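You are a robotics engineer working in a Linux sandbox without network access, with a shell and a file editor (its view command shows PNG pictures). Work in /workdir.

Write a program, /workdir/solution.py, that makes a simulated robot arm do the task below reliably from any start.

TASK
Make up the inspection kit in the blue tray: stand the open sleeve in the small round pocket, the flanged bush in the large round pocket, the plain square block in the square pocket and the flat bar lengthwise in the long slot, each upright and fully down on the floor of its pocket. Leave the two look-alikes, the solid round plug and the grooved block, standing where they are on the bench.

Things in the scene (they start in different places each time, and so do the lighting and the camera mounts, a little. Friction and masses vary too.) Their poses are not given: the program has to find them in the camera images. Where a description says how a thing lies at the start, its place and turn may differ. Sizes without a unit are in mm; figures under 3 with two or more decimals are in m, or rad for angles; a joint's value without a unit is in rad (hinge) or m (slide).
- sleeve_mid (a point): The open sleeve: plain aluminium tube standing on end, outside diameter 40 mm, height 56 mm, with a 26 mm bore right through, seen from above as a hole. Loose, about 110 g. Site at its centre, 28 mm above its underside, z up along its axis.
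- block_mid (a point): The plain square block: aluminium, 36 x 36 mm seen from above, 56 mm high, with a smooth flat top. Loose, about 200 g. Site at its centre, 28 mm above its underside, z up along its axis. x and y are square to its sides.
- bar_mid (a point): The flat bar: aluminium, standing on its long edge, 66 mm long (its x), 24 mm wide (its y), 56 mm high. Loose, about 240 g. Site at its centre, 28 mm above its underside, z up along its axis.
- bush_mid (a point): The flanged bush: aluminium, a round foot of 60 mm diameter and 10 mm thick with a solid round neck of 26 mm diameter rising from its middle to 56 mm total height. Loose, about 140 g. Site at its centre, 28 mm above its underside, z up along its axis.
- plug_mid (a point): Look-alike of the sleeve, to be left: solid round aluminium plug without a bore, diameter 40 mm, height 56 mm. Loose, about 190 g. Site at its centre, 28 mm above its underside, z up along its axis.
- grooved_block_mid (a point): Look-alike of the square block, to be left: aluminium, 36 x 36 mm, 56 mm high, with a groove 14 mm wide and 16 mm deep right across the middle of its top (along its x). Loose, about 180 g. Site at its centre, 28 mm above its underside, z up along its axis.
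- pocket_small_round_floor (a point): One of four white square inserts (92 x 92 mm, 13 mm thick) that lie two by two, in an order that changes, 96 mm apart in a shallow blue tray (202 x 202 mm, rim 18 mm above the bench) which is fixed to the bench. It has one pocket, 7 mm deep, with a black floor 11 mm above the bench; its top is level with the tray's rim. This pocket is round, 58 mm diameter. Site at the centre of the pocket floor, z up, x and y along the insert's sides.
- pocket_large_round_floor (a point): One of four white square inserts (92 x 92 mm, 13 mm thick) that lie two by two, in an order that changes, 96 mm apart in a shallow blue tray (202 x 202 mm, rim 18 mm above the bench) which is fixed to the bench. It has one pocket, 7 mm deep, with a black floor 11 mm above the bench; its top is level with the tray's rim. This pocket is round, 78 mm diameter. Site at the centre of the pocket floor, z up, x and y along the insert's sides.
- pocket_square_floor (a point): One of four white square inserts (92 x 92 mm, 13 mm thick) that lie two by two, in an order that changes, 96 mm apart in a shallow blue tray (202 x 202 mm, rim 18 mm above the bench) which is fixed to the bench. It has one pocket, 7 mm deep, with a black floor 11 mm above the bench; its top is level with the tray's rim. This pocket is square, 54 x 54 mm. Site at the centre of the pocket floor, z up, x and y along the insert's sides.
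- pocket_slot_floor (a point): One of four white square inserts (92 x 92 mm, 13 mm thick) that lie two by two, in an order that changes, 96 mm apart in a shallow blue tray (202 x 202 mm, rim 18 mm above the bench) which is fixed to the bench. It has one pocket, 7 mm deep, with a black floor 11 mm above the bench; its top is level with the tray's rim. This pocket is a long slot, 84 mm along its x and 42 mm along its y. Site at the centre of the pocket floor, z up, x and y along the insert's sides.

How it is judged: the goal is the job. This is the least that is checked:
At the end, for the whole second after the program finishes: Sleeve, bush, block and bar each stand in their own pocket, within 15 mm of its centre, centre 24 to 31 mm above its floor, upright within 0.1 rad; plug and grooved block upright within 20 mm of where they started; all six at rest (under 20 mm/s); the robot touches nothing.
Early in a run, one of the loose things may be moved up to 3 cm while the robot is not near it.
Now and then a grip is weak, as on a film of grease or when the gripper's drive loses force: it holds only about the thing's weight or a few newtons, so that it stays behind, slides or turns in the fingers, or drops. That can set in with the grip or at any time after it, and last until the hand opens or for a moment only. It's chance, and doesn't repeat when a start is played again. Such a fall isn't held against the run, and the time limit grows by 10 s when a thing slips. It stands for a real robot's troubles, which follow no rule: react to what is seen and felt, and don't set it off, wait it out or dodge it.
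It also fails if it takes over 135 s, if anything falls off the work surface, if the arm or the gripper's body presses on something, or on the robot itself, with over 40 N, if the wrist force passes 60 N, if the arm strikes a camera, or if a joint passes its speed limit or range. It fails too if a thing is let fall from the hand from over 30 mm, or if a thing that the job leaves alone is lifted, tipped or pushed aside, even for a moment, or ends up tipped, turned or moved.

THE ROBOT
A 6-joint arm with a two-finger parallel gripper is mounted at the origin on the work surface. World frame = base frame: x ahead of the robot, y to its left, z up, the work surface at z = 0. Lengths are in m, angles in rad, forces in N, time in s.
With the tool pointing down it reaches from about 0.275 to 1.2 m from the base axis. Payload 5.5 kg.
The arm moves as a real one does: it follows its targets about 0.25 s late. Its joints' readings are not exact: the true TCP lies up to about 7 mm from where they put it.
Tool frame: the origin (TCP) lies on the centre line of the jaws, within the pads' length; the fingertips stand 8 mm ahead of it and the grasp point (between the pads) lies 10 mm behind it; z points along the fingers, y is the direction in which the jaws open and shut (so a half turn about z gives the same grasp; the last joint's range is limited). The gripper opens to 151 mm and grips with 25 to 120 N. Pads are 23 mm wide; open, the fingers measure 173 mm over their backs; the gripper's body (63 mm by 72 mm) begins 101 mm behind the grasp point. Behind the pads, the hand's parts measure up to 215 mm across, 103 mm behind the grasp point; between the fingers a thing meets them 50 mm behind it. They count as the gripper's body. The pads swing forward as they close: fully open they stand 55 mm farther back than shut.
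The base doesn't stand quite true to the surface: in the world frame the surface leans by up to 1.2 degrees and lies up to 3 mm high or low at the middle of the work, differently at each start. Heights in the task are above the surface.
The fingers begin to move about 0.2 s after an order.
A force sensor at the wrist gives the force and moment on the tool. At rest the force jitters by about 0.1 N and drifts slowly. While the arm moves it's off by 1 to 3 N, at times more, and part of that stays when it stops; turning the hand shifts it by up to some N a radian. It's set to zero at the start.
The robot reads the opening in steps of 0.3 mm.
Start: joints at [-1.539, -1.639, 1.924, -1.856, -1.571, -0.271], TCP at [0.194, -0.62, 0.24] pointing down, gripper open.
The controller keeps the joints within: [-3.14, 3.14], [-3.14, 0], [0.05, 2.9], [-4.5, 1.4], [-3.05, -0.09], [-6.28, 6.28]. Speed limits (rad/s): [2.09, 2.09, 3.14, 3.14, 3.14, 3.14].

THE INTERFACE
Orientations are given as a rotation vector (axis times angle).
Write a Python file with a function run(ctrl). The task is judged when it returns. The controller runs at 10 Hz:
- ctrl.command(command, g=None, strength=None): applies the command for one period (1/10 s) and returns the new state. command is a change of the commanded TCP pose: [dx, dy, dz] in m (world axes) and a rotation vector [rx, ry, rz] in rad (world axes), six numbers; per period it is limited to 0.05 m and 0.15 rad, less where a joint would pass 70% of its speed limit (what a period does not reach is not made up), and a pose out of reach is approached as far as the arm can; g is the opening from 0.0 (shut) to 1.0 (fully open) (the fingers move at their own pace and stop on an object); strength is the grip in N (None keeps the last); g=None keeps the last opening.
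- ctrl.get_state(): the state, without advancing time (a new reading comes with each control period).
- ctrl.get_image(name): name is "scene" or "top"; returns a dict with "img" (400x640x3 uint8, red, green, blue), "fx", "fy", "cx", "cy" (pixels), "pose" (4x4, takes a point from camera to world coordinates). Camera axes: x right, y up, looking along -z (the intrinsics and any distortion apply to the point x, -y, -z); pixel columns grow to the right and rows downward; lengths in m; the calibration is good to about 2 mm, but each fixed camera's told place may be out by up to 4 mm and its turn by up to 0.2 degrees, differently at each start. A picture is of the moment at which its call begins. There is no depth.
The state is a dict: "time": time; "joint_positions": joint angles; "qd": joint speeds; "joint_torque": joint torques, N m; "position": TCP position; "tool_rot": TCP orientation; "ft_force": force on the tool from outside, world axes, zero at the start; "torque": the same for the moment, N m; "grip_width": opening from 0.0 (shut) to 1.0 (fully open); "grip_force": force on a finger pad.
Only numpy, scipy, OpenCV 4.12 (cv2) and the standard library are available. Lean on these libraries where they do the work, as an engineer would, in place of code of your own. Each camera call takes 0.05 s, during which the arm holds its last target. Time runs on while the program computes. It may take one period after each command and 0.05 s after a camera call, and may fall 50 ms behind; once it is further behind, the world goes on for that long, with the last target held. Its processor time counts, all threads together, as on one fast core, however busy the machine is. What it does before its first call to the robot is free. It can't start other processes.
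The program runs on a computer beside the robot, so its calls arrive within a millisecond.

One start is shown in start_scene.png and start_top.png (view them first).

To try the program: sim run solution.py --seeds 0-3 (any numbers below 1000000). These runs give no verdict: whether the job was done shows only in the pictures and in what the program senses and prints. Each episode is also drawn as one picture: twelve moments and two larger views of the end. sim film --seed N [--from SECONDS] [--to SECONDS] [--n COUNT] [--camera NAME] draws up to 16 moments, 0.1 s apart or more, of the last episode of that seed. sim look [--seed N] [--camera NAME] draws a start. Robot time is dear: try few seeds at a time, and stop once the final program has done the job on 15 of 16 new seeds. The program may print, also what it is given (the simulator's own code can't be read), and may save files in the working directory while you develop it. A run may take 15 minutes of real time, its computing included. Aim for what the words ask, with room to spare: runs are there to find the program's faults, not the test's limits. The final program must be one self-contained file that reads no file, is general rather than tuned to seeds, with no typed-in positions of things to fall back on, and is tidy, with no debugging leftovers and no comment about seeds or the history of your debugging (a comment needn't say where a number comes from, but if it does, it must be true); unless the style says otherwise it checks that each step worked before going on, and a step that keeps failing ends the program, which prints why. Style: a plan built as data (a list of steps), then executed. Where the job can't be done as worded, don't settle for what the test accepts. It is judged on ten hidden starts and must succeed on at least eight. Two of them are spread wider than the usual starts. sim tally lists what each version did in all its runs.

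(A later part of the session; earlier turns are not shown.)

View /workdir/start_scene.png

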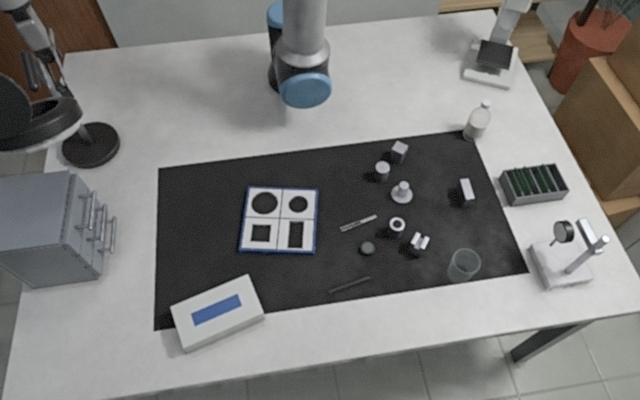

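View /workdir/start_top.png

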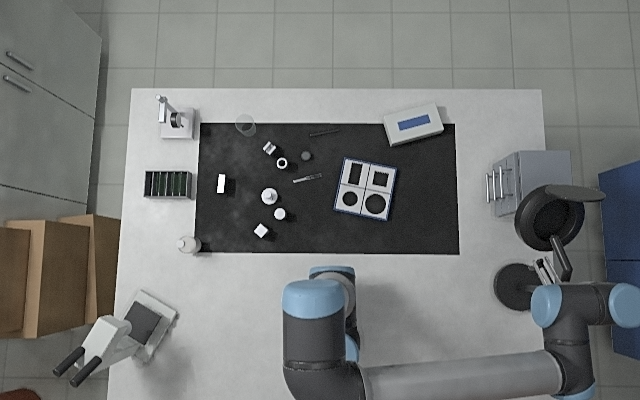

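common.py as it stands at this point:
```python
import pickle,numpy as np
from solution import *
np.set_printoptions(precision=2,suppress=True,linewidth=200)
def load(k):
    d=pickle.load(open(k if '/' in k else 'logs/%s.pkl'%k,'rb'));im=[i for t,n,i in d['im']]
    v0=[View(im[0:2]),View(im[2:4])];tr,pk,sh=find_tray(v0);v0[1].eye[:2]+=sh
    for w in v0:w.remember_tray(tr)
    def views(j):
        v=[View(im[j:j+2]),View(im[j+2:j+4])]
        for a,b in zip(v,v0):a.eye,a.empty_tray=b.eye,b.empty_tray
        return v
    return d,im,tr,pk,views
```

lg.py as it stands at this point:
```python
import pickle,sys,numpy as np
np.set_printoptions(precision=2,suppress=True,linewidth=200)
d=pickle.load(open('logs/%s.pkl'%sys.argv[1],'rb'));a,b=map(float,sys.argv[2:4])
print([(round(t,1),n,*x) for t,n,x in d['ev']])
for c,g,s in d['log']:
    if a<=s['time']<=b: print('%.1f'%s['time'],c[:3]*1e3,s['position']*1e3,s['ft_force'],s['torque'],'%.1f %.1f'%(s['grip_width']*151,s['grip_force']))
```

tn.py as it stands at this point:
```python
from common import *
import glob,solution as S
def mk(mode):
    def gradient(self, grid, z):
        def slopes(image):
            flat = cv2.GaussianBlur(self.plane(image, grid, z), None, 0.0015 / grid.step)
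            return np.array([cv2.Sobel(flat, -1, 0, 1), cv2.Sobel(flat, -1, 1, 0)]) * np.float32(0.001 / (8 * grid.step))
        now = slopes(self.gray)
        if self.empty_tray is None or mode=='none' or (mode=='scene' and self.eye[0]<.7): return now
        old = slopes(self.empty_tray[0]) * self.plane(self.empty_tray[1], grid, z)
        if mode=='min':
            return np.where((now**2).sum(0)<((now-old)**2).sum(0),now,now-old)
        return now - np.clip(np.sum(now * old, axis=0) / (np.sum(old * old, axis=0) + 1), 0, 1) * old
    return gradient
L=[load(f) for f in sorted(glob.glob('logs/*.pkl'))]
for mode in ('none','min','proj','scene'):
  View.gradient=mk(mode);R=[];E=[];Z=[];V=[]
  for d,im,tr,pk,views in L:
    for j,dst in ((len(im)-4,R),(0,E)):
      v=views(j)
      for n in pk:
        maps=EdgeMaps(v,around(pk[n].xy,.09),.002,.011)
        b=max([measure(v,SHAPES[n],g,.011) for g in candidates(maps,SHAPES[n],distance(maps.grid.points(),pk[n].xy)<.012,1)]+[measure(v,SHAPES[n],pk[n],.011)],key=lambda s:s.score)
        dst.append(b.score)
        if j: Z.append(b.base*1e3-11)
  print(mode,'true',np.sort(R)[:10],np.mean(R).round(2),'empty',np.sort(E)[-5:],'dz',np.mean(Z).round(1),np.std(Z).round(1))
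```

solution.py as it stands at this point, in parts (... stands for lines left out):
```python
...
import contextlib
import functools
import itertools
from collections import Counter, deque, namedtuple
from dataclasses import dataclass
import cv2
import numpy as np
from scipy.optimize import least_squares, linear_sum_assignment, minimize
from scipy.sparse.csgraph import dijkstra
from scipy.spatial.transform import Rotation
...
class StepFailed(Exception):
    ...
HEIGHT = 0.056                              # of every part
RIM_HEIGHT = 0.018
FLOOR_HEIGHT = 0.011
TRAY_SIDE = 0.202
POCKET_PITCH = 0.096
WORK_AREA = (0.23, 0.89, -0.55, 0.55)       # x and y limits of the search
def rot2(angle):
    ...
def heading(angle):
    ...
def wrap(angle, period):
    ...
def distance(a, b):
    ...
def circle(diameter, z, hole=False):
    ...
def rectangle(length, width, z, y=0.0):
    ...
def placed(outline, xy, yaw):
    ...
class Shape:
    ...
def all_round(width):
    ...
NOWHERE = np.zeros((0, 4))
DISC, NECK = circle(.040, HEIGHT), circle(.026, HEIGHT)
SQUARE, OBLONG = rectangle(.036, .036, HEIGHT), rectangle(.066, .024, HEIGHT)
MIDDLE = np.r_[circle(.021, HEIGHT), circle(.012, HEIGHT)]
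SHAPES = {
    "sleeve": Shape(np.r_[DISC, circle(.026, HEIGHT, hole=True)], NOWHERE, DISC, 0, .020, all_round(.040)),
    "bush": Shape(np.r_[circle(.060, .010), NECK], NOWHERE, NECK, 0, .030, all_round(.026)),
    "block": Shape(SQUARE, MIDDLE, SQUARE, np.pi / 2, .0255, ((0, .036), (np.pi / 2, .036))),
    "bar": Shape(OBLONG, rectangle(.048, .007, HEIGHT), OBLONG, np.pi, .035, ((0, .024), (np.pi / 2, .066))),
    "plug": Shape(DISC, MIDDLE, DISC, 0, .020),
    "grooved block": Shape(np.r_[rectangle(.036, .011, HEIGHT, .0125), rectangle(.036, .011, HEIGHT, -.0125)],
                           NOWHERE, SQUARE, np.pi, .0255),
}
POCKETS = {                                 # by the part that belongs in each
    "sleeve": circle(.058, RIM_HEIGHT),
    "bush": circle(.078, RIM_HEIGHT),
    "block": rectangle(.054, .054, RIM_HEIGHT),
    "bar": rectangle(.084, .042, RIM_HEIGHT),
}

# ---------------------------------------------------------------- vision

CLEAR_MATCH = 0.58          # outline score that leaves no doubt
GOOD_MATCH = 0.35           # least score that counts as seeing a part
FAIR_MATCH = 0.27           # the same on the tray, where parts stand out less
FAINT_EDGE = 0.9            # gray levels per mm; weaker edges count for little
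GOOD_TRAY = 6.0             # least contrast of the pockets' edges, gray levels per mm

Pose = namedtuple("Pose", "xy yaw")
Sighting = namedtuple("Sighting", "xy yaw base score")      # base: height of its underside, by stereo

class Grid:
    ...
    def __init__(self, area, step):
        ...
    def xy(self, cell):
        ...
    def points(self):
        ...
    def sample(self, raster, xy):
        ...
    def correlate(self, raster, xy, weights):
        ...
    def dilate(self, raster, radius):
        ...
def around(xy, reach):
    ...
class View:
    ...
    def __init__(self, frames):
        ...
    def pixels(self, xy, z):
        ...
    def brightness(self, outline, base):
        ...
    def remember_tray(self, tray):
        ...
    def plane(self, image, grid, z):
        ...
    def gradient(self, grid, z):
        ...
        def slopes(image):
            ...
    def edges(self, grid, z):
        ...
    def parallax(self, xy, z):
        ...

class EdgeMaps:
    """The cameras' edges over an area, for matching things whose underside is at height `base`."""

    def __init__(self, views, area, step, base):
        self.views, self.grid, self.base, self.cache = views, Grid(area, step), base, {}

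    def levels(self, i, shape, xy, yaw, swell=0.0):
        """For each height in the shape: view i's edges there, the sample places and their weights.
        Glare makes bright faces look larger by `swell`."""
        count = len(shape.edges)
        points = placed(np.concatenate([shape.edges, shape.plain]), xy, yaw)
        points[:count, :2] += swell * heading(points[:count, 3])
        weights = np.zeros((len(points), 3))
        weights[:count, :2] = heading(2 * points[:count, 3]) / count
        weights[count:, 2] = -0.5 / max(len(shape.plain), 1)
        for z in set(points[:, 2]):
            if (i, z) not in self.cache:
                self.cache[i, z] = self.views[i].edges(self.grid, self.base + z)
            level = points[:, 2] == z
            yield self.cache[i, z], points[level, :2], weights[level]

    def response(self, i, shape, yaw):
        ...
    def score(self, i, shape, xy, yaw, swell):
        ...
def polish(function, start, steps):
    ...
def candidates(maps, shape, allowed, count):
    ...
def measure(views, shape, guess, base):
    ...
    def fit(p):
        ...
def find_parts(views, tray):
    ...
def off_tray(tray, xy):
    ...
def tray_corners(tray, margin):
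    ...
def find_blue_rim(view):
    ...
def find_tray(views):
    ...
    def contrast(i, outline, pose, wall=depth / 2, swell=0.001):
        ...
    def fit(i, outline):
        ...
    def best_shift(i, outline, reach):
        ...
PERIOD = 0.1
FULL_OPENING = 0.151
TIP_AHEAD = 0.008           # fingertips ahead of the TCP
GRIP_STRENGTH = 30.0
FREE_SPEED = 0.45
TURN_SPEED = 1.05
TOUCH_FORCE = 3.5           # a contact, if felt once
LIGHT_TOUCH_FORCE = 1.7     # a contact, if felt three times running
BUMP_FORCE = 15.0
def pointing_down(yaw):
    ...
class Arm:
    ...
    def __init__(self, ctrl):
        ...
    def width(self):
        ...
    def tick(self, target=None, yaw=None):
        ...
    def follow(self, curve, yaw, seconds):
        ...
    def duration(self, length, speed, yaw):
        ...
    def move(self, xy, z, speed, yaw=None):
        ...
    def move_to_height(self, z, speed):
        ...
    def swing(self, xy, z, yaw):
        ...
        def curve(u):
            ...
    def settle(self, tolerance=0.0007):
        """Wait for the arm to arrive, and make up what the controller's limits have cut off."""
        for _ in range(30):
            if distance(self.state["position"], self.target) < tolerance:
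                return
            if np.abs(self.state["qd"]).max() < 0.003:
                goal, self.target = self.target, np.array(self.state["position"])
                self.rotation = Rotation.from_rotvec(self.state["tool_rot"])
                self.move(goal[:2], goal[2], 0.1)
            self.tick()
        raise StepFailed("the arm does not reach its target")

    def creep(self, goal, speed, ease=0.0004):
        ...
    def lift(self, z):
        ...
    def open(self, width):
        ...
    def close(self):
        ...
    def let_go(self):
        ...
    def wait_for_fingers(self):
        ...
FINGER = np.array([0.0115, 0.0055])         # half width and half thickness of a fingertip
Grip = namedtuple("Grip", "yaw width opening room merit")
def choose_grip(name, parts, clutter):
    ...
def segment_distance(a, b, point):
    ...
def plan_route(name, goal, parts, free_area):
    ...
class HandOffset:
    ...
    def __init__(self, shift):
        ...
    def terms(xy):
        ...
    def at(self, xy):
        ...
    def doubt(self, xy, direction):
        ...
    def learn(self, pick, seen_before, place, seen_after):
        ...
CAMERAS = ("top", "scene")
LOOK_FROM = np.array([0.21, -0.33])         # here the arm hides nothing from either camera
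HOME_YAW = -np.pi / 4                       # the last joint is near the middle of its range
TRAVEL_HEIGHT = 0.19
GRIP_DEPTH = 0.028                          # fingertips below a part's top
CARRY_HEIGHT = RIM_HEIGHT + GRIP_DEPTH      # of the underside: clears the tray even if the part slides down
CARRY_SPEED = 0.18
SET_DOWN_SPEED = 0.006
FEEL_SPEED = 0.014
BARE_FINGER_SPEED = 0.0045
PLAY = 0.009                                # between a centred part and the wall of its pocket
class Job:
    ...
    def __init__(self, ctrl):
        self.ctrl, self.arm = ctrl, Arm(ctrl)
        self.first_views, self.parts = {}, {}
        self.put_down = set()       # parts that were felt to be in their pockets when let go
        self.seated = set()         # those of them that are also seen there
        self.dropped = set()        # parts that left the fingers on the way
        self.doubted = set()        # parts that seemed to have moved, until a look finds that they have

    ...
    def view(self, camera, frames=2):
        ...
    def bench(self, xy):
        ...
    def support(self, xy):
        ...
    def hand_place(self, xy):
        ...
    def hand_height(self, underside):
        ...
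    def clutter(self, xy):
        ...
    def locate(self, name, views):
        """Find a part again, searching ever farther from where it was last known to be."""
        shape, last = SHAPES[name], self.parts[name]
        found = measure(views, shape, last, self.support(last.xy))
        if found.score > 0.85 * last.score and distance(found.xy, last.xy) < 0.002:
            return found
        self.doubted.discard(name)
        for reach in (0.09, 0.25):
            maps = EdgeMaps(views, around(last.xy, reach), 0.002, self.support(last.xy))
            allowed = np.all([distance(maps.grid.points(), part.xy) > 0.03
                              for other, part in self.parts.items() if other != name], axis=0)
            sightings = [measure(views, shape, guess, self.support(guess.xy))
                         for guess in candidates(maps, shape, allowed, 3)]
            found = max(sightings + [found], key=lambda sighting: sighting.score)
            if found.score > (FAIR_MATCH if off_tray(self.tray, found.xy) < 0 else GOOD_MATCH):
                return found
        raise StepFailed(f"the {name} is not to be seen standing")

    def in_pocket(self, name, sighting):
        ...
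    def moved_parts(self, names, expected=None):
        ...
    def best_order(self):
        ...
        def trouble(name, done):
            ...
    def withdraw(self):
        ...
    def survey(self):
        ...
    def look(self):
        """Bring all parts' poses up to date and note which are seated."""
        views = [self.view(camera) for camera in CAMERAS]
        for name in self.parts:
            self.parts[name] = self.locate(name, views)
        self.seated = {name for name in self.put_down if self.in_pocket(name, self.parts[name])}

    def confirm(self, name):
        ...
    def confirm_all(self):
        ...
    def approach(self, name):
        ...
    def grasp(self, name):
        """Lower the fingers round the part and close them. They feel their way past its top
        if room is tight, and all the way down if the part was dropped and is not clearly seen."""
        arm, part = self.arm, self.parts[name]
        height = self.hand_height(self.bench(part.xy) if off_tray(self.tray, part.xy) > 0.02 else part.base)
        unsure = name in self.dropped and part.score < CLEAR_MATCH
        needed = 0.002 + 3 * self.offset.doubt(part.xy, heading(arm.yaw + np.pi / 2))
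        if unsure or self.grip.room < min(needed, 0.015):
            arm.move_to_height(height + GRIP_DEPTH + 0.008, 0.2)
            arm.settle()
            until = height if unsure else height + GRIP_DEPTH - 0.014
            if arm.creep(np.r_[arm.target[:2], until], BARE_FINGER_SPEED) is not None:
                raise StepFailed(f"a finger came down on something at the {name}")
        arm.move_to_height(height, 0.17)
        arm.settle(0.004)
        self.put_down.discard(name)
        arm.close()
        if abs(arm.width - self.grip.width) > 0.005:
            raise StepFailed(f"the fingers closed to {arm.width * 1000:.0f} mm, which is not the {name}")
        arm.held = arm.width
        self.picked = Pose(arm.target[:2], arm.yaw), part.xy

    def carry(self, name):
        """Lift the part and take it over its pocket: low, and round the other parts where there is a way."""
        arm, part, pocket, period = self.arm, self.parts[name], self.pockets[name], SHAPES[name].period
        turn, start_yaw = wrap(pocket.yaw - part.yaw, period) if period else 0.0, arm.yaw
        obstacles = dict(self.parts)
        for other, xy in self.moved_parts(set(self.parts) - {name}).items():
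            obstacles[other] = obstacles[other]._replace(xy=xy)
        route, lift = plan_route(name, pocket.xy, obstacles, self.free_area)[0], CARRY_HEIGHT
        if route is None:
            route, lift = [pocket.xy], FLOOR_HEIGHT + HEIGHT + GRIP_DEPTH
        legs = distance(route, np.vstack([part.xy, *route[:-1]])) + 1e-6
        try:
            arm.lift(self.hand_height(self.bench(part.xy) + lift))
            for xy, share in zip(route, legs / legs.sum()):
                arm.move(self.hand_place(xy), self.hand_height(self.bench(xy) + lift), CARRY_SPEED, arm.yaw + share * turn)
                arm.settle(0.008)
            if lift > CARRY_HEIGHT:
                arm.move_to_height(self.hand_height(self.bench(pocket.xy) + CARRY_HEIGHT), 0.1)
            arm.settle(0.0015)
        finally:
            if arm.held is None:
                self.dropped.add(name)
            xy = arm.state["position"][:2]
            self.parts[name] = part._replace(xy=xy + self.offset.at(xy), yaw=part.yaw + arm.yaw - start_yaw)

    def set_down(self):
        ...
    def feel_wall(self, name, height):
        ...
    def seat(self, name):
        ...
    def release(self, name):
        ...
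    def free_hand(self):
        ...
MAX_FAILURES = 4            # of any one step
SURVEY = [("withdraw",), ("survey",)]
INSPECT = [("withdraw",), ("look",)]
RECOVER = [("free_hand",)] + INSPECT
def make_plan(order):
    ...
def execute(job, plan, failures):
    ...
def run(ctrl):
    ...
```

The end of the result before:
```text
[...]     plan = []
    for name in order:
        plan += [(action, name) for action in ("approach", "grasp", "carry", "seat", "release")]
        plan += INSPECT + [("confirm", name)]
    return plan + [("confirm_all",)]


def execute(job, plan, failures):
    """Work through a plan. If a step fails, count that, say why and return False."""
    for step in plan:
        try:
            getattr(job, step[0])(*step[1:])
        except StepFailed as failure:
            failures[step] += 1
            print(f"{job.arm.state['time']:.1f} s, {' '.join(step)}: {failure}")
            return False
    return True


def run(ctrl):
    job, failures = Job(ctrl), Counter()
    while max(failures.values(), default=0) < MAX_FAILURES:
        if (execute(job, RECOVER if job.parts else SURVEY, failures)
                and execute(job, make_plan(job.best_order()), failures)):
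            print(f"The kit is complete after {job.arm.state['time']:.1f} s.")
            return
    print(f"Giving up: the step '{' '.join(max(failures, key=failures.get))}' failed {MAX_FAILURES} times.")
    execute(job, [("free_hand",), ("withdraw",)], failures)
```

```bash
cd /workdir; python3 - <<'E'
s=open('solution.py').read()
def rep(a,b):
    global s
    assert s.count(a)==1,(s.count(a),a); s=s.replace(a,b)
rep("        self.doubted.discard(name)\n        for reach","        for reach")
rep('''        for name in self.parts:
            self.parts[name] = self.locate(name, views)
''','''        for name, last in self.parts.items():
            self.parts[name] = self.locate(name, views)
            if distance(self.parts[name].xy, last.xy) > 0.004:
                self.doubted.discard(name)
''')
rep("        self.dropped = set()        # parts that left the fingers on the way\n","        self.handled = set()        # parts that have been in the hand\n")
rep('''            if arm.held is None:
                self.dropped.add(name)
''','')
rep("name in self.dropped and","name in self.handled and")
rep("if the part was dropped and is not clearly seen","if the part may have fallen and is not clearly seen")
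rep("        arm.held = arm.width\n","        arm.held = arm.width\n        self.handled.add(name)\n")
rep('''        for _ in range(30):
            if distance''','''        for count in range(1, 40):
            if distance''')
rep('''if np.abs(self.state["qd"]).max() < 0.003:''','''if count % 8 == 0 and np.abs(self.state["qd"]).max() < 0.005:''')
rep("def levels(self, i, shape, xy, yaw, swell=0.0)","def levels(self, i, shape, xy, yaw, swell)")
open('solution.py','w').write(s)
E
cat > tn.py <<'E'
from common import *
import glob
for f in sorted(glob.glob('logs/*.pkl')):
    d,im,tr,pk,views=load(f);v=views(len(im)-4)
    for n in pk:
        maps=EdgeMaps(v,around(pk[n].xy,.09),.002,.011)
        r=[measure(v,SHAPES[n],g,.011) for g in list(candidates(maps,SHAPES[n],distance(maps.grid.points(),pk[n].xy)<.05,3))+[pk[n]]]
        if min(r[0].score,max(x.score for x in r))<.4: print(f,n,[(round(x.score,2),(x.xy-pk[n].xy)*1e3,round(x.base*1e3)) for x in r])
E
python3 tn.py; python3 lg.py 306177 23 26 | tail -n +2
```

```text
logs/279520.pkl sleeve [(np.float64(0.39), array([6.54, 2.93]), 11), (np.float64(0.14), array([-0.89,  0.37]), 0)]
logs/279520.pkl block [(np.float64(0.2), array([-5.73,  3.99]), 4), (np.float64(0.31), array([2.46, 0.19]), 13)]
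logs/279520.pkl bar [(np.float64(0.37), array([0.25, 8.45]), 12), (np.float64(0.16), array([ -9.33, -47.53]), 11), (np.float64(0.23), array([ 18.15, -24.23]), 6), (np.float64(0.39), array([1.31, 6.35]), 6)]
logs/306177.pkl sleeve [(np.float64(0.39), array([2.11, 0.53]), 12), (np.float64(0.39), array([1.97, 0.47]), 11)]
logs/306177.pkl block [(np.float64(0.38), array([0.45, 1.42]), 13), (np.float64(0.38), array([0.07, 1.34]), 12)]
23.0 [-1.13  0.3   0.07] [ 693.81 -169.07   52.49] [-0.39 -0.06 -1.17] [ 0.01 -0.01 -0.  ] 37.7 37.3
23.1 [-1.13  0.3   0.07] [ 693.18 -168.93   52.48] [-0.41 -0.52 -0.76] [ 0.   -0.01 -0.  ] 37.7 37.3
23.2 [-1.13  0.3   0.07] [ 692.35 -168.69   52.49] [-0.58 -0.83 -1.47] [ 0.01 -0.02  0.01] 37.7 37.3
23.3 [-1.13  0.3   0.07] [ 691.39 -168.44   52.54] [-0.16 -0.38 -1.47] [ 0.01 -0.01 -0.  ] 37.7 37.3
23.4 [-1.13  0.3   0.07] [ 690.33 -168.15   52.57] [-0.26  0.03 -1.37] [ 0.   -0.01  0.01] 37.7 37.3
23.5 [-1.13  0.3   0.07] [ 689.23 -167.84   52.63] [ 0.03 -0.12 -1.14] [ 0.01  0.   -0.  ] 37.7 37.3
23.6 [0. 0. 0.] [ 688.17 -167.56   52.72] [-0.29 -0.3  -1.29] [ 0.02  0.01 -0.01] 37.7 37.3
23.7 [0. 0. 0.] [ 687.41 -167.36   52.76] [-0.09 -0.36 -1.41] [ 0.02  0.   -0.01] 37.7 37.3
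23.8 [0. 0. 0.] [ 687.   -167.24   52.8 ] [-0.17 -0.32 -1.58] [0.01 0.01 0.  ] 37.7 37.3
23.9 [ 0.    0.   -0.58] [ 686.78 -167.18   52.77] [-0.12 -0.46 -1.3 ] [ 0.01 -0.01 -0.01] 37.7 37.3
24.0 [ 0.    0.   -0.58] [ 686.7  -167.18   52.61] [-0.12 -0.55 -1.45] [ 0.01 -0.01 -0.01] 37.7 37.3
24.1 [ 0.    0.   -0.58] [ 686.61 -167.16   52.22] [-0.27 -0.52 -1.44] [ 0.01 -0.01 -0.01] 37.7 37.3
24.2 [ 0.    0.   -0.58] [ 686.61 -167.14   51.77] [-0.11 -0.45 -1.56] [ 0.   -0.01 -0.  ] 37.7 37.3
24.3 [ 0.    0.   -0.58] [ 686.62 -167.15   51.24] [-0.16 -0.43 -1.26] [ 0.01 -0.01 -0.01] 37.7 37.3
24.4 [ 0.    0.   -0.58] [ 686.87 -167.28   51.02] [-1.47  0.45  7.43] [ 0.38  0.79 -0.03] 37.7 38.3
24.5 [ 0.19 -0.13  5.64] [ 687.11 -167.41   51.  ] [-1.21  0.33  7.14] [ 0.28  0.74 -0.02] 37.7 38.3
24.6 [ 0.   0.  -3.6] [ 686.71 -167.22   51.54] [ 0.13 -0.39 -1.57] [ 0.02  0.01 -0.01] 37.7 37.3
24.7 [0. 0. 0.] [ 686.78 -167.24   51.94] [-0.08 -0.42 -0.95] [ 0.01 -0.02 -0.01] 37.7 37.3
24.8 [0. 0. 0.] [ 686.76 -167.25   51.73] [-0.11 -0.39 -1.01] [ 0.01 -0.01 -0.01] 37.7 37.3
24.9 [0. 0. 0.] [ 686.83 -167.3    51.61] [-0.14 -0.36  0.02] [ 0.01 -0.01 -0.01] 52.0 0.0
25.0 [0. 0. 0.] [ 686.85 -167.31   51.53] [-0.28 -0.38 -0.19] [ 0.01 -0.02 -0.01] 63.7 0.0
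25.1 [0. 0. 0.] [ 686.87 -167.33   51.5 ] [-0.25 -0.47 -0.29] [ 0.01 -0.01 -0.01] 63.7 0.0
25.2 [0.   0.   5.54] [ 686.81 -167.27   51.61] [-0.29 -0.08 -0.44] [ 0.01 -0.02  0.  ] 63.7 0.0
25.3 [ 0.    0.   11.07] [ 686.73 -167.23   53.45] [-0.34 -0.19 -0.98] [ 0.   -0.01 -0.  ] 63.7 0.0
25.4 [ 0.    0.   16.61] [ 686.68 -167.24   58.77] [-0.85 -0.65 -0.91] [ 0.01 -0.01 -0.  ] 63.7 0.0
25.5 [ 0.    0.   22.15] [ 686.75 -167.27   68.59] [-0.6  -0.17 -0.37] [ 0.01  0.   -0.  ] 63.7 0.0
25.6 [ 0.    0.   16.61] [ 687.   -167.36   83.14] [-0.99 -1.03  0.13] [ 0.   -0.02 -0.01] 63.7 0.0
25.7 [ 0.    0.   11.07] [ 687.27 -167.54   99.56] [ 1.12 -1.88 -0.4 ] [ 0.01 -0.02 -0.01] 63.7 0.0
25.8 [0.   0.   5.54] [ 687.43 -167.59  114.53] [-1.14 -1.11 -0.52] [ 0.01 -0.01 -0.  ] 63.7 0.0
25.9 [-7.81 -7.96  0.89] [ 687.12 -167.84  126.02] [0.37 0.75 0.23] [ 0.09 -0.09 -0.  ] 63.7 0.0
26.0 [-15.88 -15.37   1.79] [ 684.25 -170.6   133.4 ] [0.64 1.55 1.01] [ 0.18 -0.17 -0.  ] 63.7 0.0
```

```bash
cd /workdir; sed -i 's/^FAIR_MATCH = 0.27/FAIR_MATCH = 0.23/' solution.py; python3 -m pyflakes solution.py 2>/dev/null; sim run solution.py --seeds 100-103; sim run solution.py --seeds 104-107
```

```text
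seed 100: ran (91.87 s, 1.97 s of it while the program computed)
  peaks (forces smoothed over 0.04 s; joint_speed as a share of its limit): {'wrist_N': 14.89, 'joint_speed': 0.53}
  printed:
    The block is seated, 2 mm off centre.
    The sleeve is seated, 1 mm off centre.
    The bar is seated, 0 mm off centre.
    The bush is seated, 1 mm off centre.
    The kit is complete after 90.4 s.
seed 101: ran (90.23 s, 1.93 s of it while the program computed)
  peaks (forces smoothed over 0.04 s; joint_speed as a share of its limit): {'wrist_N': 15.73, 'joint_speed': 0.6}
  printed:
    The sleeve is seated, 2 mm off centre.
    The block is seated, 4 mm off centre.
    The bar is seated, 1 mm off centre.
    The bush is seated, 0 mm off centre.
    The kit is complete after 88.7 s.
seed 102: ran (97.92 s, 2.17 s of it while the program computed)
  peaks (forces smoothed over 0.04 s; joint_speed as a share of its limit): {'wrist_N': 15.15, 'joint_speed': 0.6}
  printed:
    5.2 s, approach bush: the sleeve seems to have moved
    The bush is seated, 1 mm off centre.
    The sleeve is seated, 2 mm off centre.
    The block is seated, 1 mm off centre.
    The bar is seated, 1 mm off centre.
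    The kit is complete after 96.3 s.
seed 103: ran (90.99 s, 1.79 s of it while the program computed)
  peaks (forces smoothed over 0.04 s; joint_speed as a share of its limit): {'wrist_N': 13.02, 'joint_speed': 0.61}
  printed:
    The block is seated, 0 mm off centre.
    The bush is seated, 3 mm off centre.
    The sleeve is seated, 2 mm off centre.
    The bar is seated, 1 mm off centre.
    The kit is complete after 89.4 s.
seed 100 drawn, picture: /workdir/pics/film_38_100.png
seed 101 drawn, picture: /workdir/pics/film_38_101.png
seed 102 drawn, picture: /workdir/pics/film_38_102.png
seed 103 drawn, picture: /workdir/pics/film_38_103.png
4 run
seed 104: ran (90.18 s, 1.68 s of it while the program computed)
  peaks (forces smoothed over 0.04 s; joint_speed as a share of its limit): {'wrist_N': 16.4, 'joint_speed': 0.49}
  printed:
    The block is seated, 4 mm off centre.
    The bar is seated, 1 mm off centre.
    The sleeve is seated, 1 mm off centre.
    The bush is seated, 1 mm off centre.
    The kit is complete after 88.7 s.
seed 105: ran (90.52 s, 1.82 s of it while the program computed)
  peaks (forces smoothed over 0.04 s; joint_speed as a share of its limit): {'wrist_N': 15.22, 'joint_speed': 0.53}
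  printed:
    The sleeve is seated, 2 mm off centre.
    The block is seated, 2 mm off centre.
    The bush is seated, 1 mm off centre.
    The bar is seated, 3 mm off centre.
    The kit is complete after 88.9 s.
seed 106: ran (86.47 s, 1.87 s of it while the program computed)
  peaks (forces smoothed over 0.04 s; joint_speed as a share of its limit): {'wrist_N': 13.46, 'joint_speed': 0.5}
  printed:
    The sleeve is seated, 3 mm off centre.
    The bar is seated, 2 mm off centre.
    The bush is seated, 1 mm off centre.
    The block is seated, 2 mm off centre.
    The kit is complete after 84.9 s.
seed 107: ran (103.62 s, 1.93 s of it while the program computed)
  peaks (forces smoothed over 0.04 s; joint_speed as a share of its limit): {'wrist_N': 10.63, 'joint_speed': 0.46}
  printed:
    The block is seated, 4 mm off centre.
    The bar is seated, 2 mm off centre.
    50.9 s, carry bush: the grip has weakened to 6 N
    The bush is seated, 2 mm off centre.
    The sleeve is seated, 1 mm off centre.
    The kit is complete after 102.1 s.
seed 104 drawn, picture: /workdir/pics/film_42_104.png
seed 105 drawn, picture: /workdir/pics/film_42_105.png
seed 106 drawn, picture: /workdir/pics/film_42_106.png
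seed 107 drawn, picture: /workdir/pics/film_42_107.png
4 run
```

```bash
cd /workdir; sim run solution.py --seeds 108-111; sim run solution.py --seeds 112-115; sim tally; python3 - <<'E'
import cv2,glob,numpy as np
for k,lo in enumerate((100,108)):
    t=[]
    for s in range(lo,lo+8):
        im=cv2.imread(glob.glob(f'pics/film_*_{s}.png')[0])
        a=cv2.resize(im[60:200,40:280],(480,280),interpolation=cv2.INTER_CUBIC)
        b=cv2.resize(im[795:985,145:465],(472,280),interpolation=cv2.INTER_CUBIC)
        c=cv2.resize(im[795:1045,690:1140],(504,280),interpolation=cv2.INTER_CUBIC)
        r=np.hstack([a,c,b]);cv2.putText(r,str(s),(5,25),0,.8,(0,0,255),2);t.append(r)
    cv2.imwrite(f'm{k+1}.png',np.vstack(t))
E
```

View /workdir/m1.png

View /workdir/m2.png

```text
seed 108: ran (93.65 s, 2.1 s of it while the program computed)
  peaks (forces smoothed over 0.04 s; joint_speed as a share of its limit): {'wrist_N': 13.23, 'joint_speed': 0.59}
  printed:
    4.6 s, approach block: the block seems to have moved
    The block is seated, 0 mm off centre.
    The bar is seated, 6 mm off centre.
    The bush is seated, 1 mm off centre.
    The sleeve is seated, 1 mm off centre.
    The kit is complete after 92.1 s.
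seed 109: ran (93.22 s, 1.82 s of it while the program computed)
  peaks (forces smoothed over 0.04 s; joint_speed as a share of its limit): {'wrist_N': 13.55, 'joint_speed': 0.55}
  printed:
    The block is seated, 4 mm off centre.
    The bar is seated, 3 mm off centre.
    The sleeve is seated, 1 mm off centre.
    The bush is seated, 1 mm off centre.
    The kit is complete after 91.7 s.
seed 110: ran (108.94 s, 2.14 s of it while the program computed)
  peaks (forces smoothed over 0.04 s; joint_speed as a share of its limit): {'wrist_N': 14.25, 'joint_speed': 0.58}
  printed:
    8.7 s, carry block: the grip has weakened to 13 N
    The block is seated, 7 mm off centre.
    The sleeve is seated, 0 mm off centre.
    The bar is seated, 2 mm off centre.
    The bush is seated, 1 mm off centre.
    The kit is complete after 107.4 s.
seed 111: ran (84.52 s, 1.72 s of it while the program computed)
  peaks (forces smoothed over 0.04 s; joint_speed as a share of its limit): {'wrist_N': 13.34, 'joint_speed': 0.46}
  printed:
    The block is seated, 2 mm off centre.
    The bar is seated, 2 mm off centre.
    The sleeve is seated, 2 mm off centre.
    The bush is seated, 1 mm off centre.
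    The kit is complete after 83.0 s.
seed 108 drawn, picture: /workdir/pics/film_46_108.png
seed 109 drawn, picture: /workdir/pics/film_46_109.png
seed 110 drawn, picture: /workdir/pics/film_46_110.png
seed 111 drawn, picture: /workdir/pics/film_46_111.png
4 run
seed 112: ran (88.82 s, 1.72 s of it while the program computed)
  peaks (forces smoothed over 0.04 s; joint_speed as a share of its limit): {'wrist_N': 13.11, 'joint_speed': 0.46}
  printed:
    The block is seated, 3 mm off centre.
    The bush is seated, 2 mm off centre.
    The bar is seated, 3 mm off centre.
    The sleeve is seated, 1 mm off centre.
    The kit is complete after 87.2 s.
seed 113: ran (111.17 s, 1.77 s of it while the program computed)
  peaks (forces smoothed over 0.04 s; joint_speed as a share of its limit): {'wrist_N': 11.28, 'joint_speed': 0.52}
  printed:
    The bar is seated, 1 mm off centre.
    27.4 s, carry block: the grip has weakened to 7 N
    The block is seated, 1 mm off centre.
    The bush is seated, 2 mm off centre.
    79.7 s, carry sleeve: the grip has weakened to 3 N
    The sleeve is seated, 1 mm off centre.
    The kit is complete after 109.6 s.
seed 114: ran (91.87 s, 1.88 s of it while the program computed)
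  peaks (forces smoothed over 0.04 s; joint_speed as a share of its limit): {'wrist_N': 12.52, 'joint_speed': 0.62}
  printed:
    The block is seated, 2 mm off centre.
    The sleeve is seated, 2 mm off centre.
    The bar is seated, 2 mm off centre.
    The bush is seated, 1 mm off centre.
    The kit is complete after 90.3 s.
seed 115: ran (101.96 s, 2.06 s of it while the program computed)
  peaks (forces smoothed over 0.04 s; joint_speed as a share of its limit): {'wrist_N': 11.16, 'joint_speed': 0.43}
  printed:
    7.5 s, carry block: the grip has weakened to 16 N
    The block is seated, 1 mm off centre.
    The sleeve is seated, 2 mm off centre.
    The bar is seated, 3 mm off centre.
    The bush is seated, 1 mm off centre.
    The kit is complete after 100.5 s.
seed 112 drawn, picture: /workdir/pics/film_50_112.png
seed 113 drawn, picture: /workdir/pics/film_50_113.png
seed 114 drawn, picture: /workdir/pics/film_50_114.png
seed 115 drawn, picture: /workdir/pics/film_50_115.png
4 run
version 1, grab.py: 2 runs, on seeds 0-1; peak wrist force 0 N, highest fall 0 mm, largest shift of a thing to be left alone 0 mm
version 2, grab.py: 16 runs, on seeds 2,4,6,14,18,20,28-29,34-35,39,46,48,58,61-62; peak wrist force 0 N, highest fall 0 mm, largest shift of a thing to be left alone 0 mm
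version 3, exp1.py: 1 runs, on seeds 0; peak wrist force 63 N, highest fall 0 mm, largest shift of a thing to be left alone 0 mm
version 4, dev.py: 1 runs, on seeds 0; peak wrist force 12 N, highest fall 0 mm, largest shift of a thing to be left alone 0 mm
version 5, dev.py: 4 runs, on seeds 1-4; peak wrist force 18 N, highest fall 0 mm, largest shift of a thing to be left alone 0 mm
version 6, dev.py: 4 runs, on seeds 2,5-7; peak wrist force 42 N, highest fall 0 mm, largest shift of a thing to be left alone 0 mm
version 7, dev.py: 4 runs, on seeds 6-9; peak wrist force 15 N, highest fall 0 mm, largest shift of a thing to be left alone 0 mm
version 8, inj1.py: 1 runs, on seeds 10; peak wrist force 15 N, highest fall 0 mm, largest shift of a thing to be left alone 0 mm
version 9, inj2.py: 1 runs, on seeds 11; peak wrist force 23 N, highest fall 13 mm, largest shift of a thing to be left alone 0 mm
version 10, solution.py as it stands: 16 runs, on seeds 100-115; peak wrist force 16 N, highest fall 0 mm, largest shift of a thing to be left alone 0 mm
```

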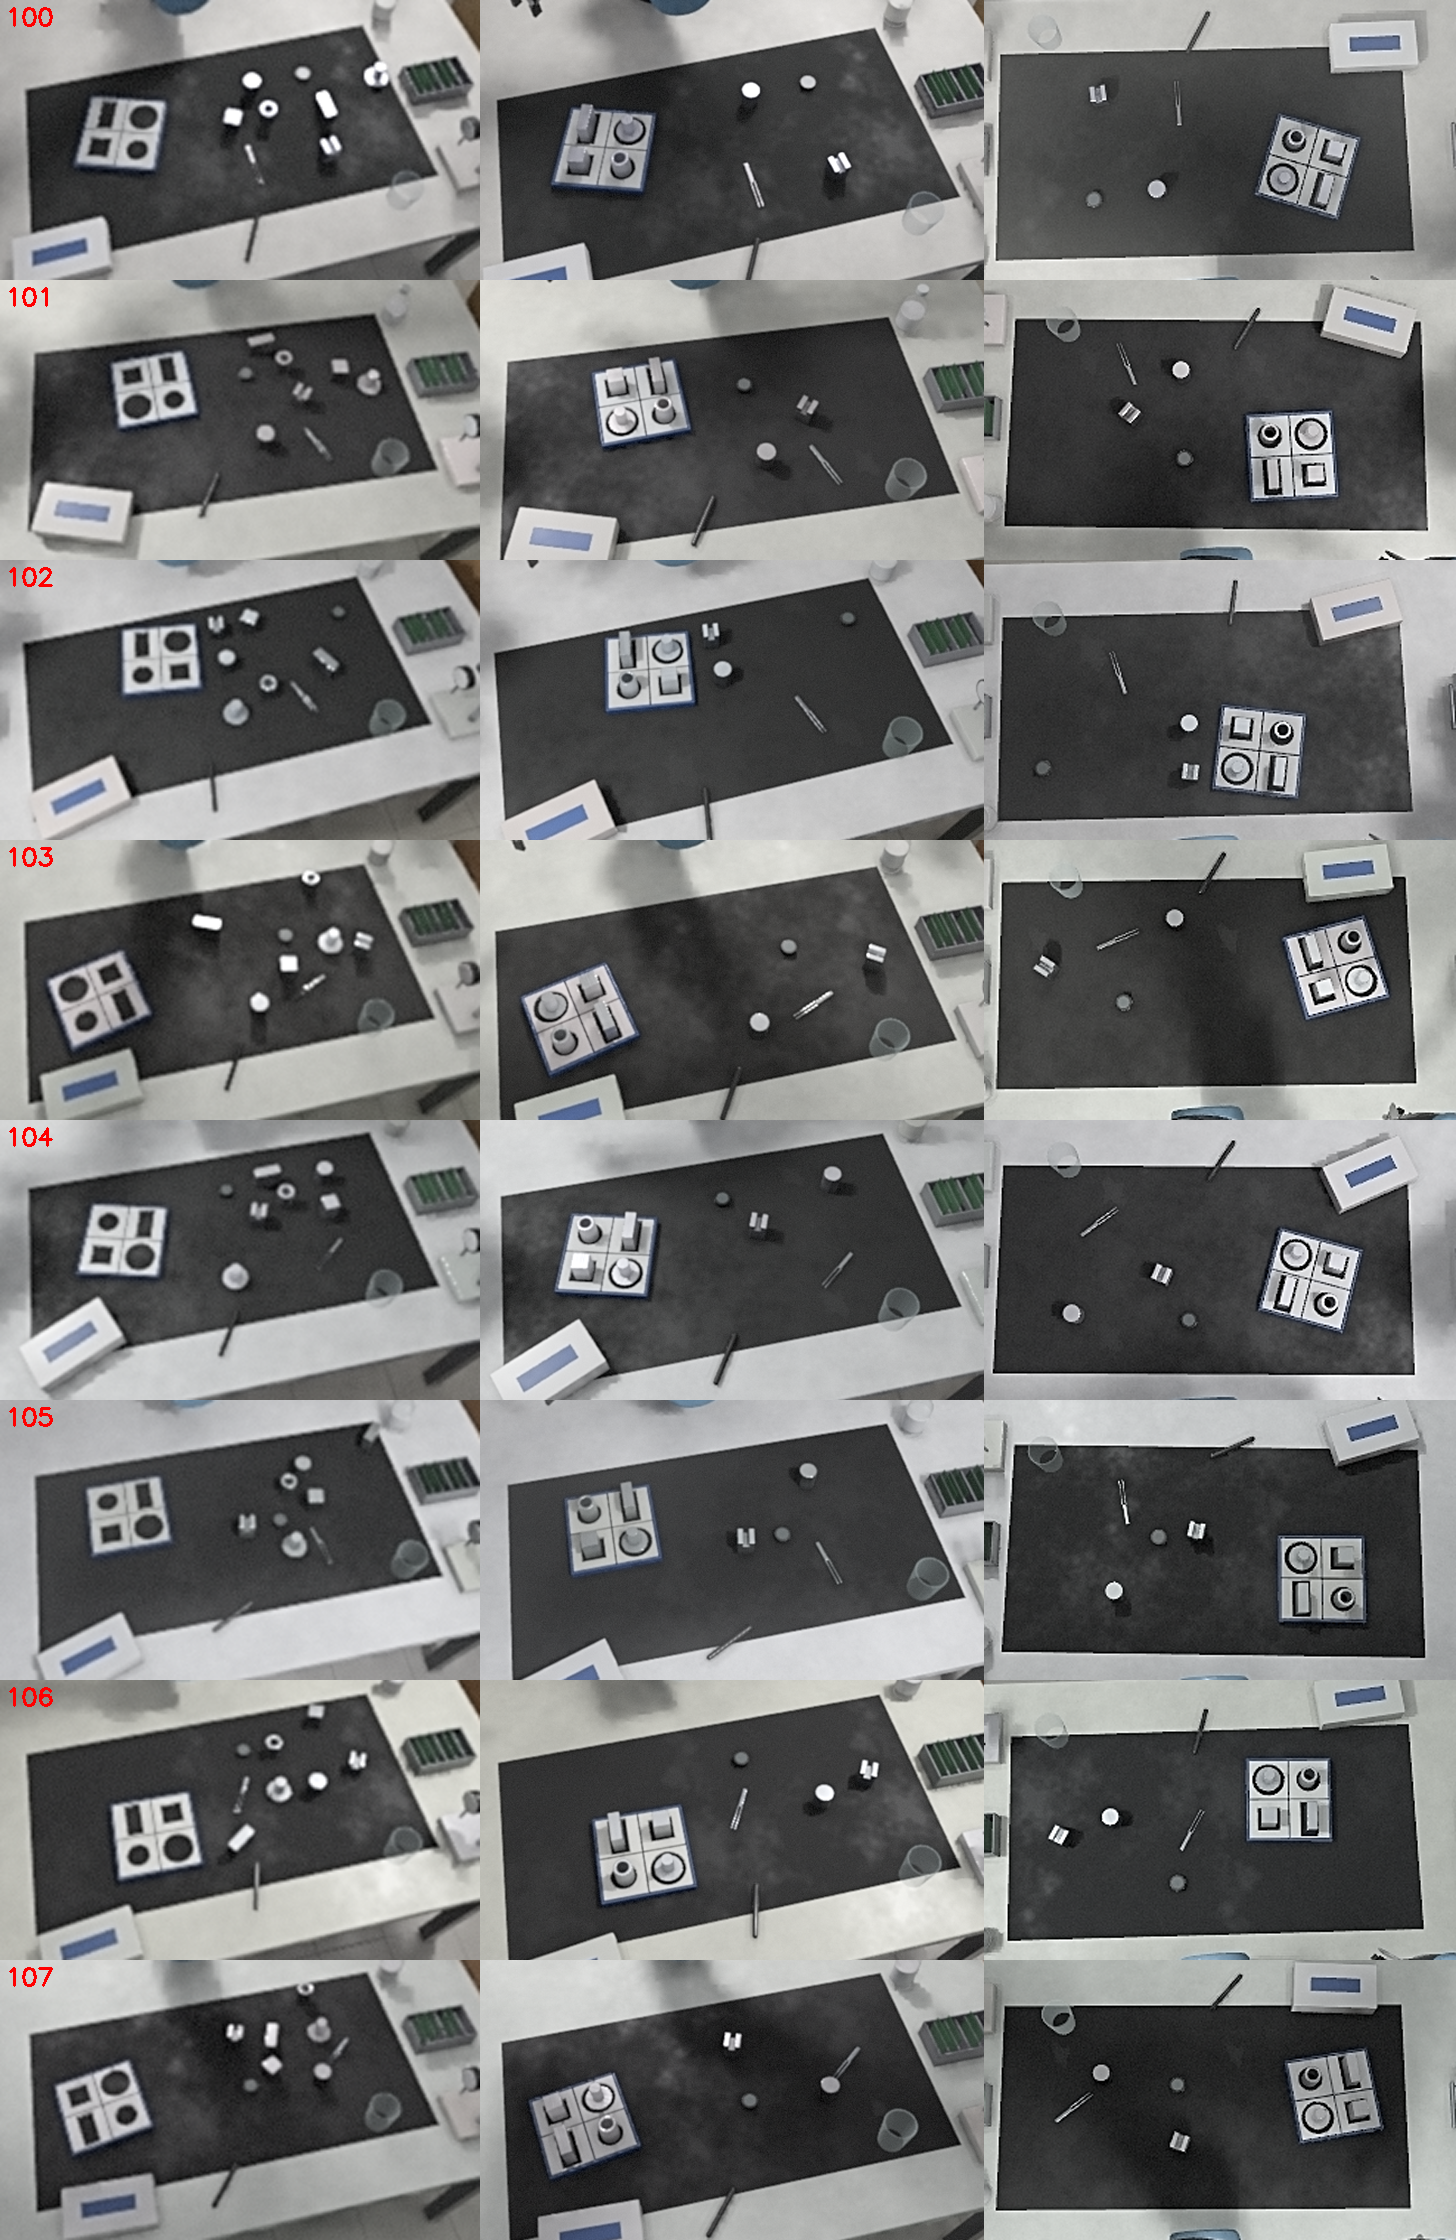

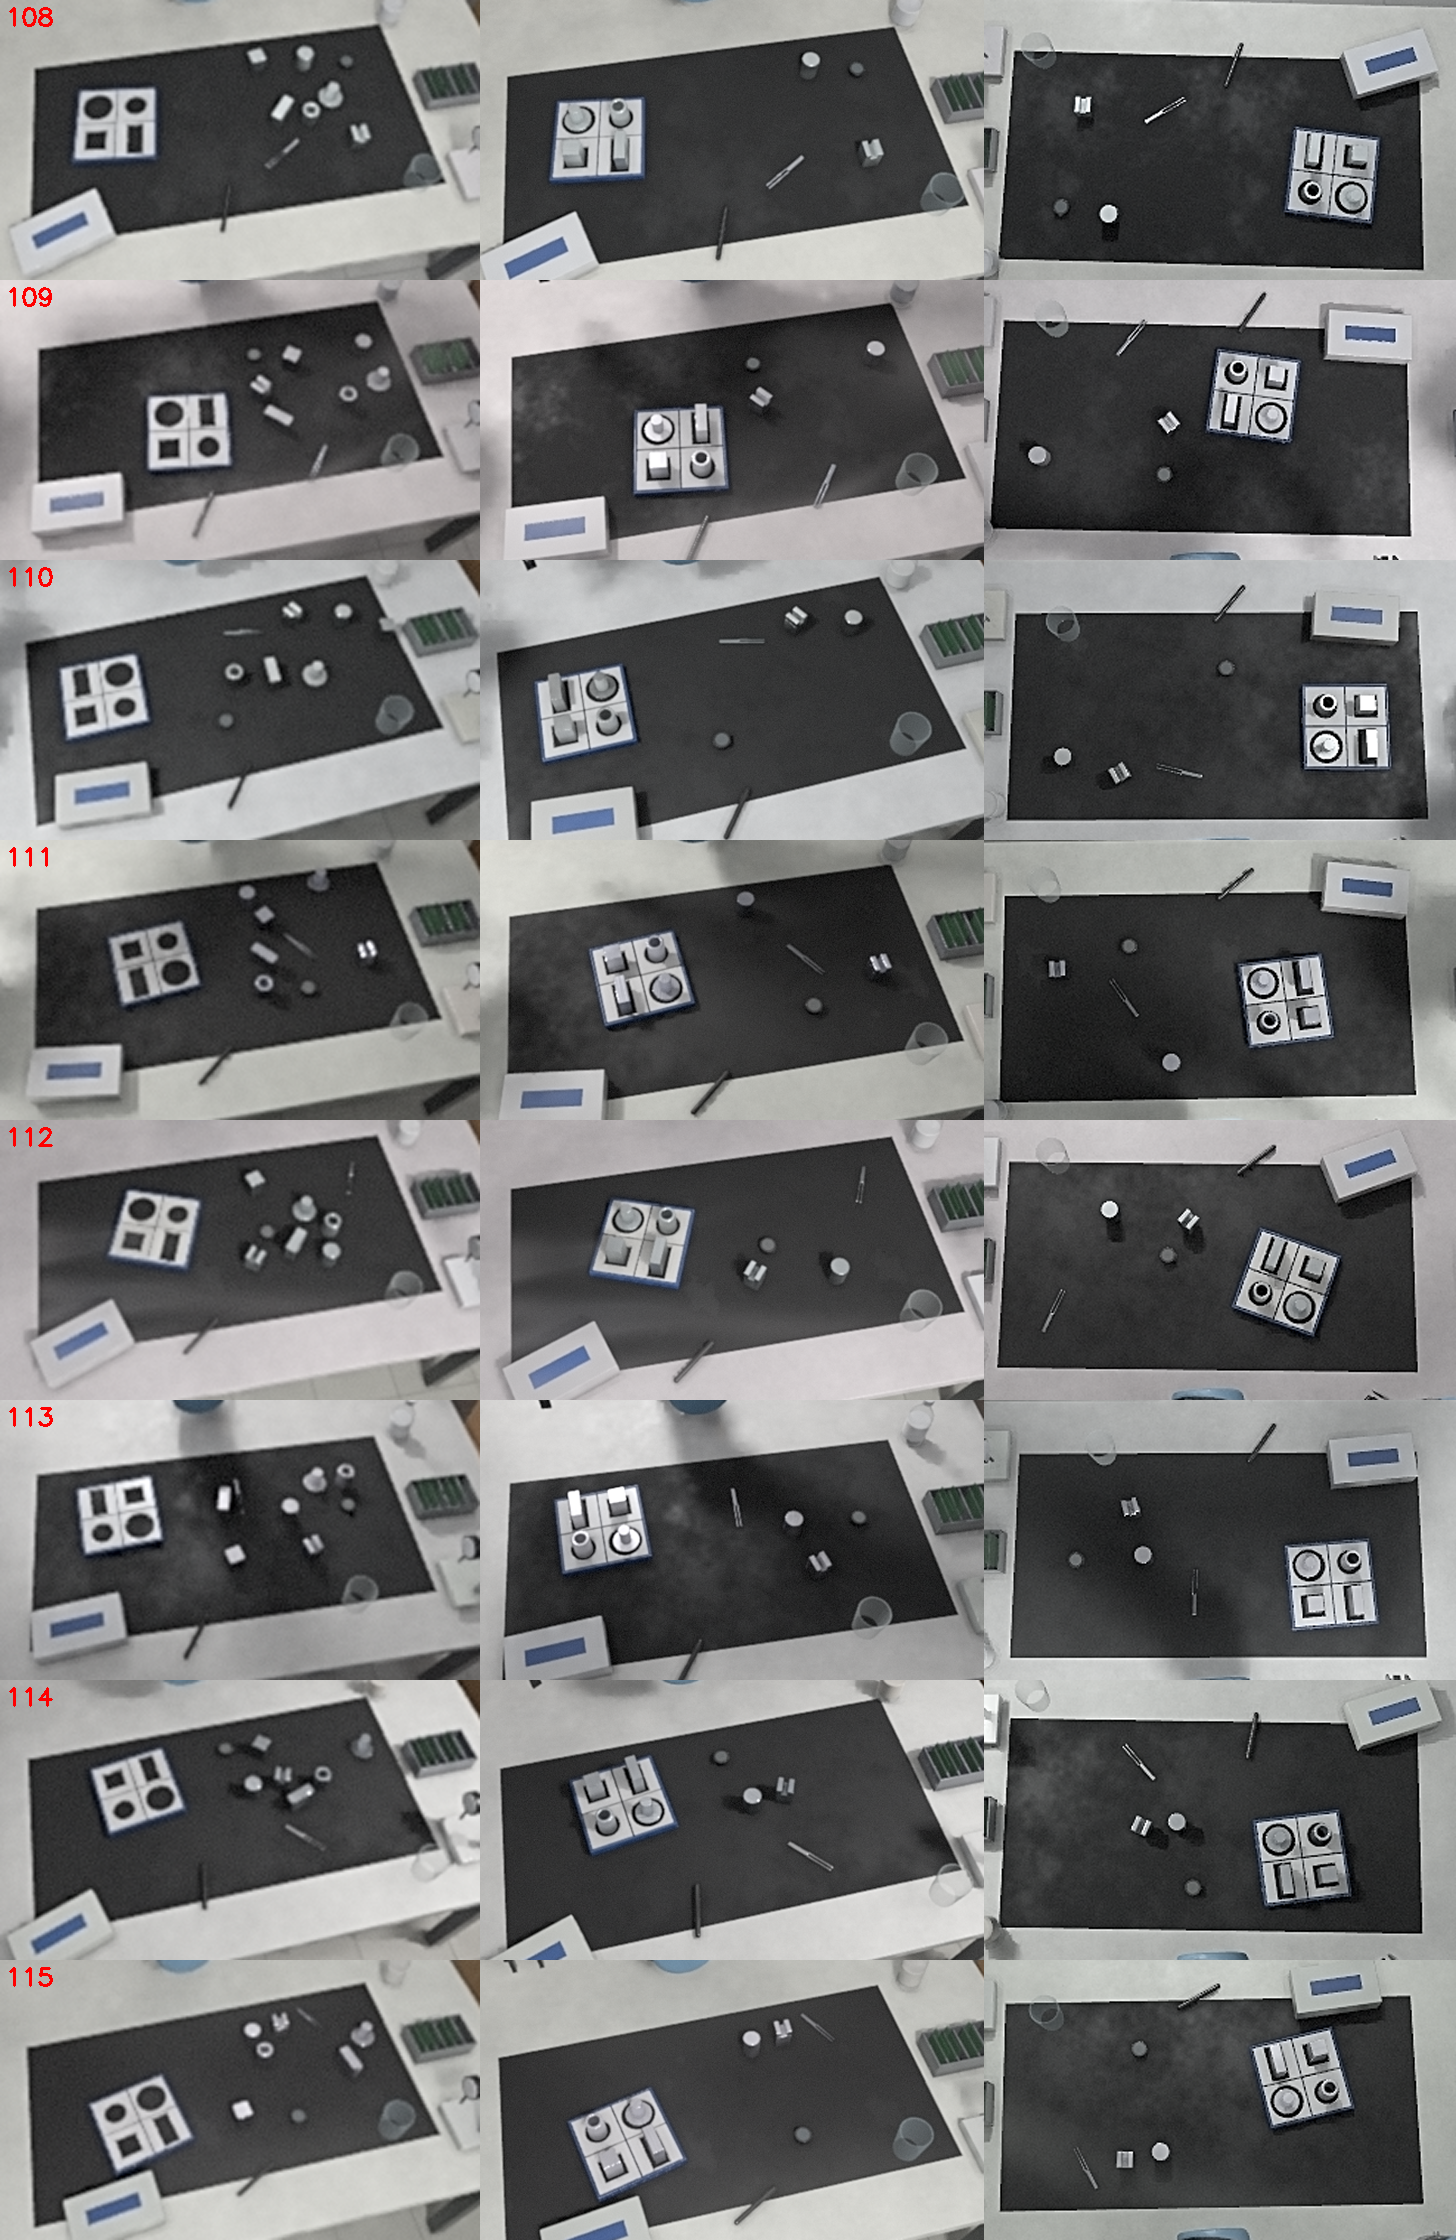

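```bash
cd /workdir; grep -niE "DEV\b|seed|debug|pickle|[^._a-z]open\(" solution.py; grep -n "print(" solution.py; wc -l solution.py; mkdir -p scratch; for f in *.py *.sh m?.png z.png data logs looks; do [ $f = solution.py ] || mv $f scratch/; done; rm -rf __pycache__; ls; sim tally | tail -1
```

```text
483:    def open(self, width):
739:        print(f"The {name} is seated, {1000 * distance(self.parts[name].xy, self.pockets[name].xy):.0f} mm off centre.")
894:            print(f"{job.arm.state['time']:.1f} s, {' '.join(step)}: {failure}")
904:            print(f"The kit is complete after {job.arm.state['time']:.1f} s.")
906:    print(f"Giving up: the step '{' '.join(max(failures, key=failures.get))}' failed {MAX_FAILURES} times.")
907 solution.py
pics
scratch
solution.py
start_scene.png
start_top.png
version 10, solution.py as it stands: 16 runs, on seeds 100-115; peak wrist force 16 N, highest fall 0 mm, largest shift of a thing to be left alone 0 mm
```

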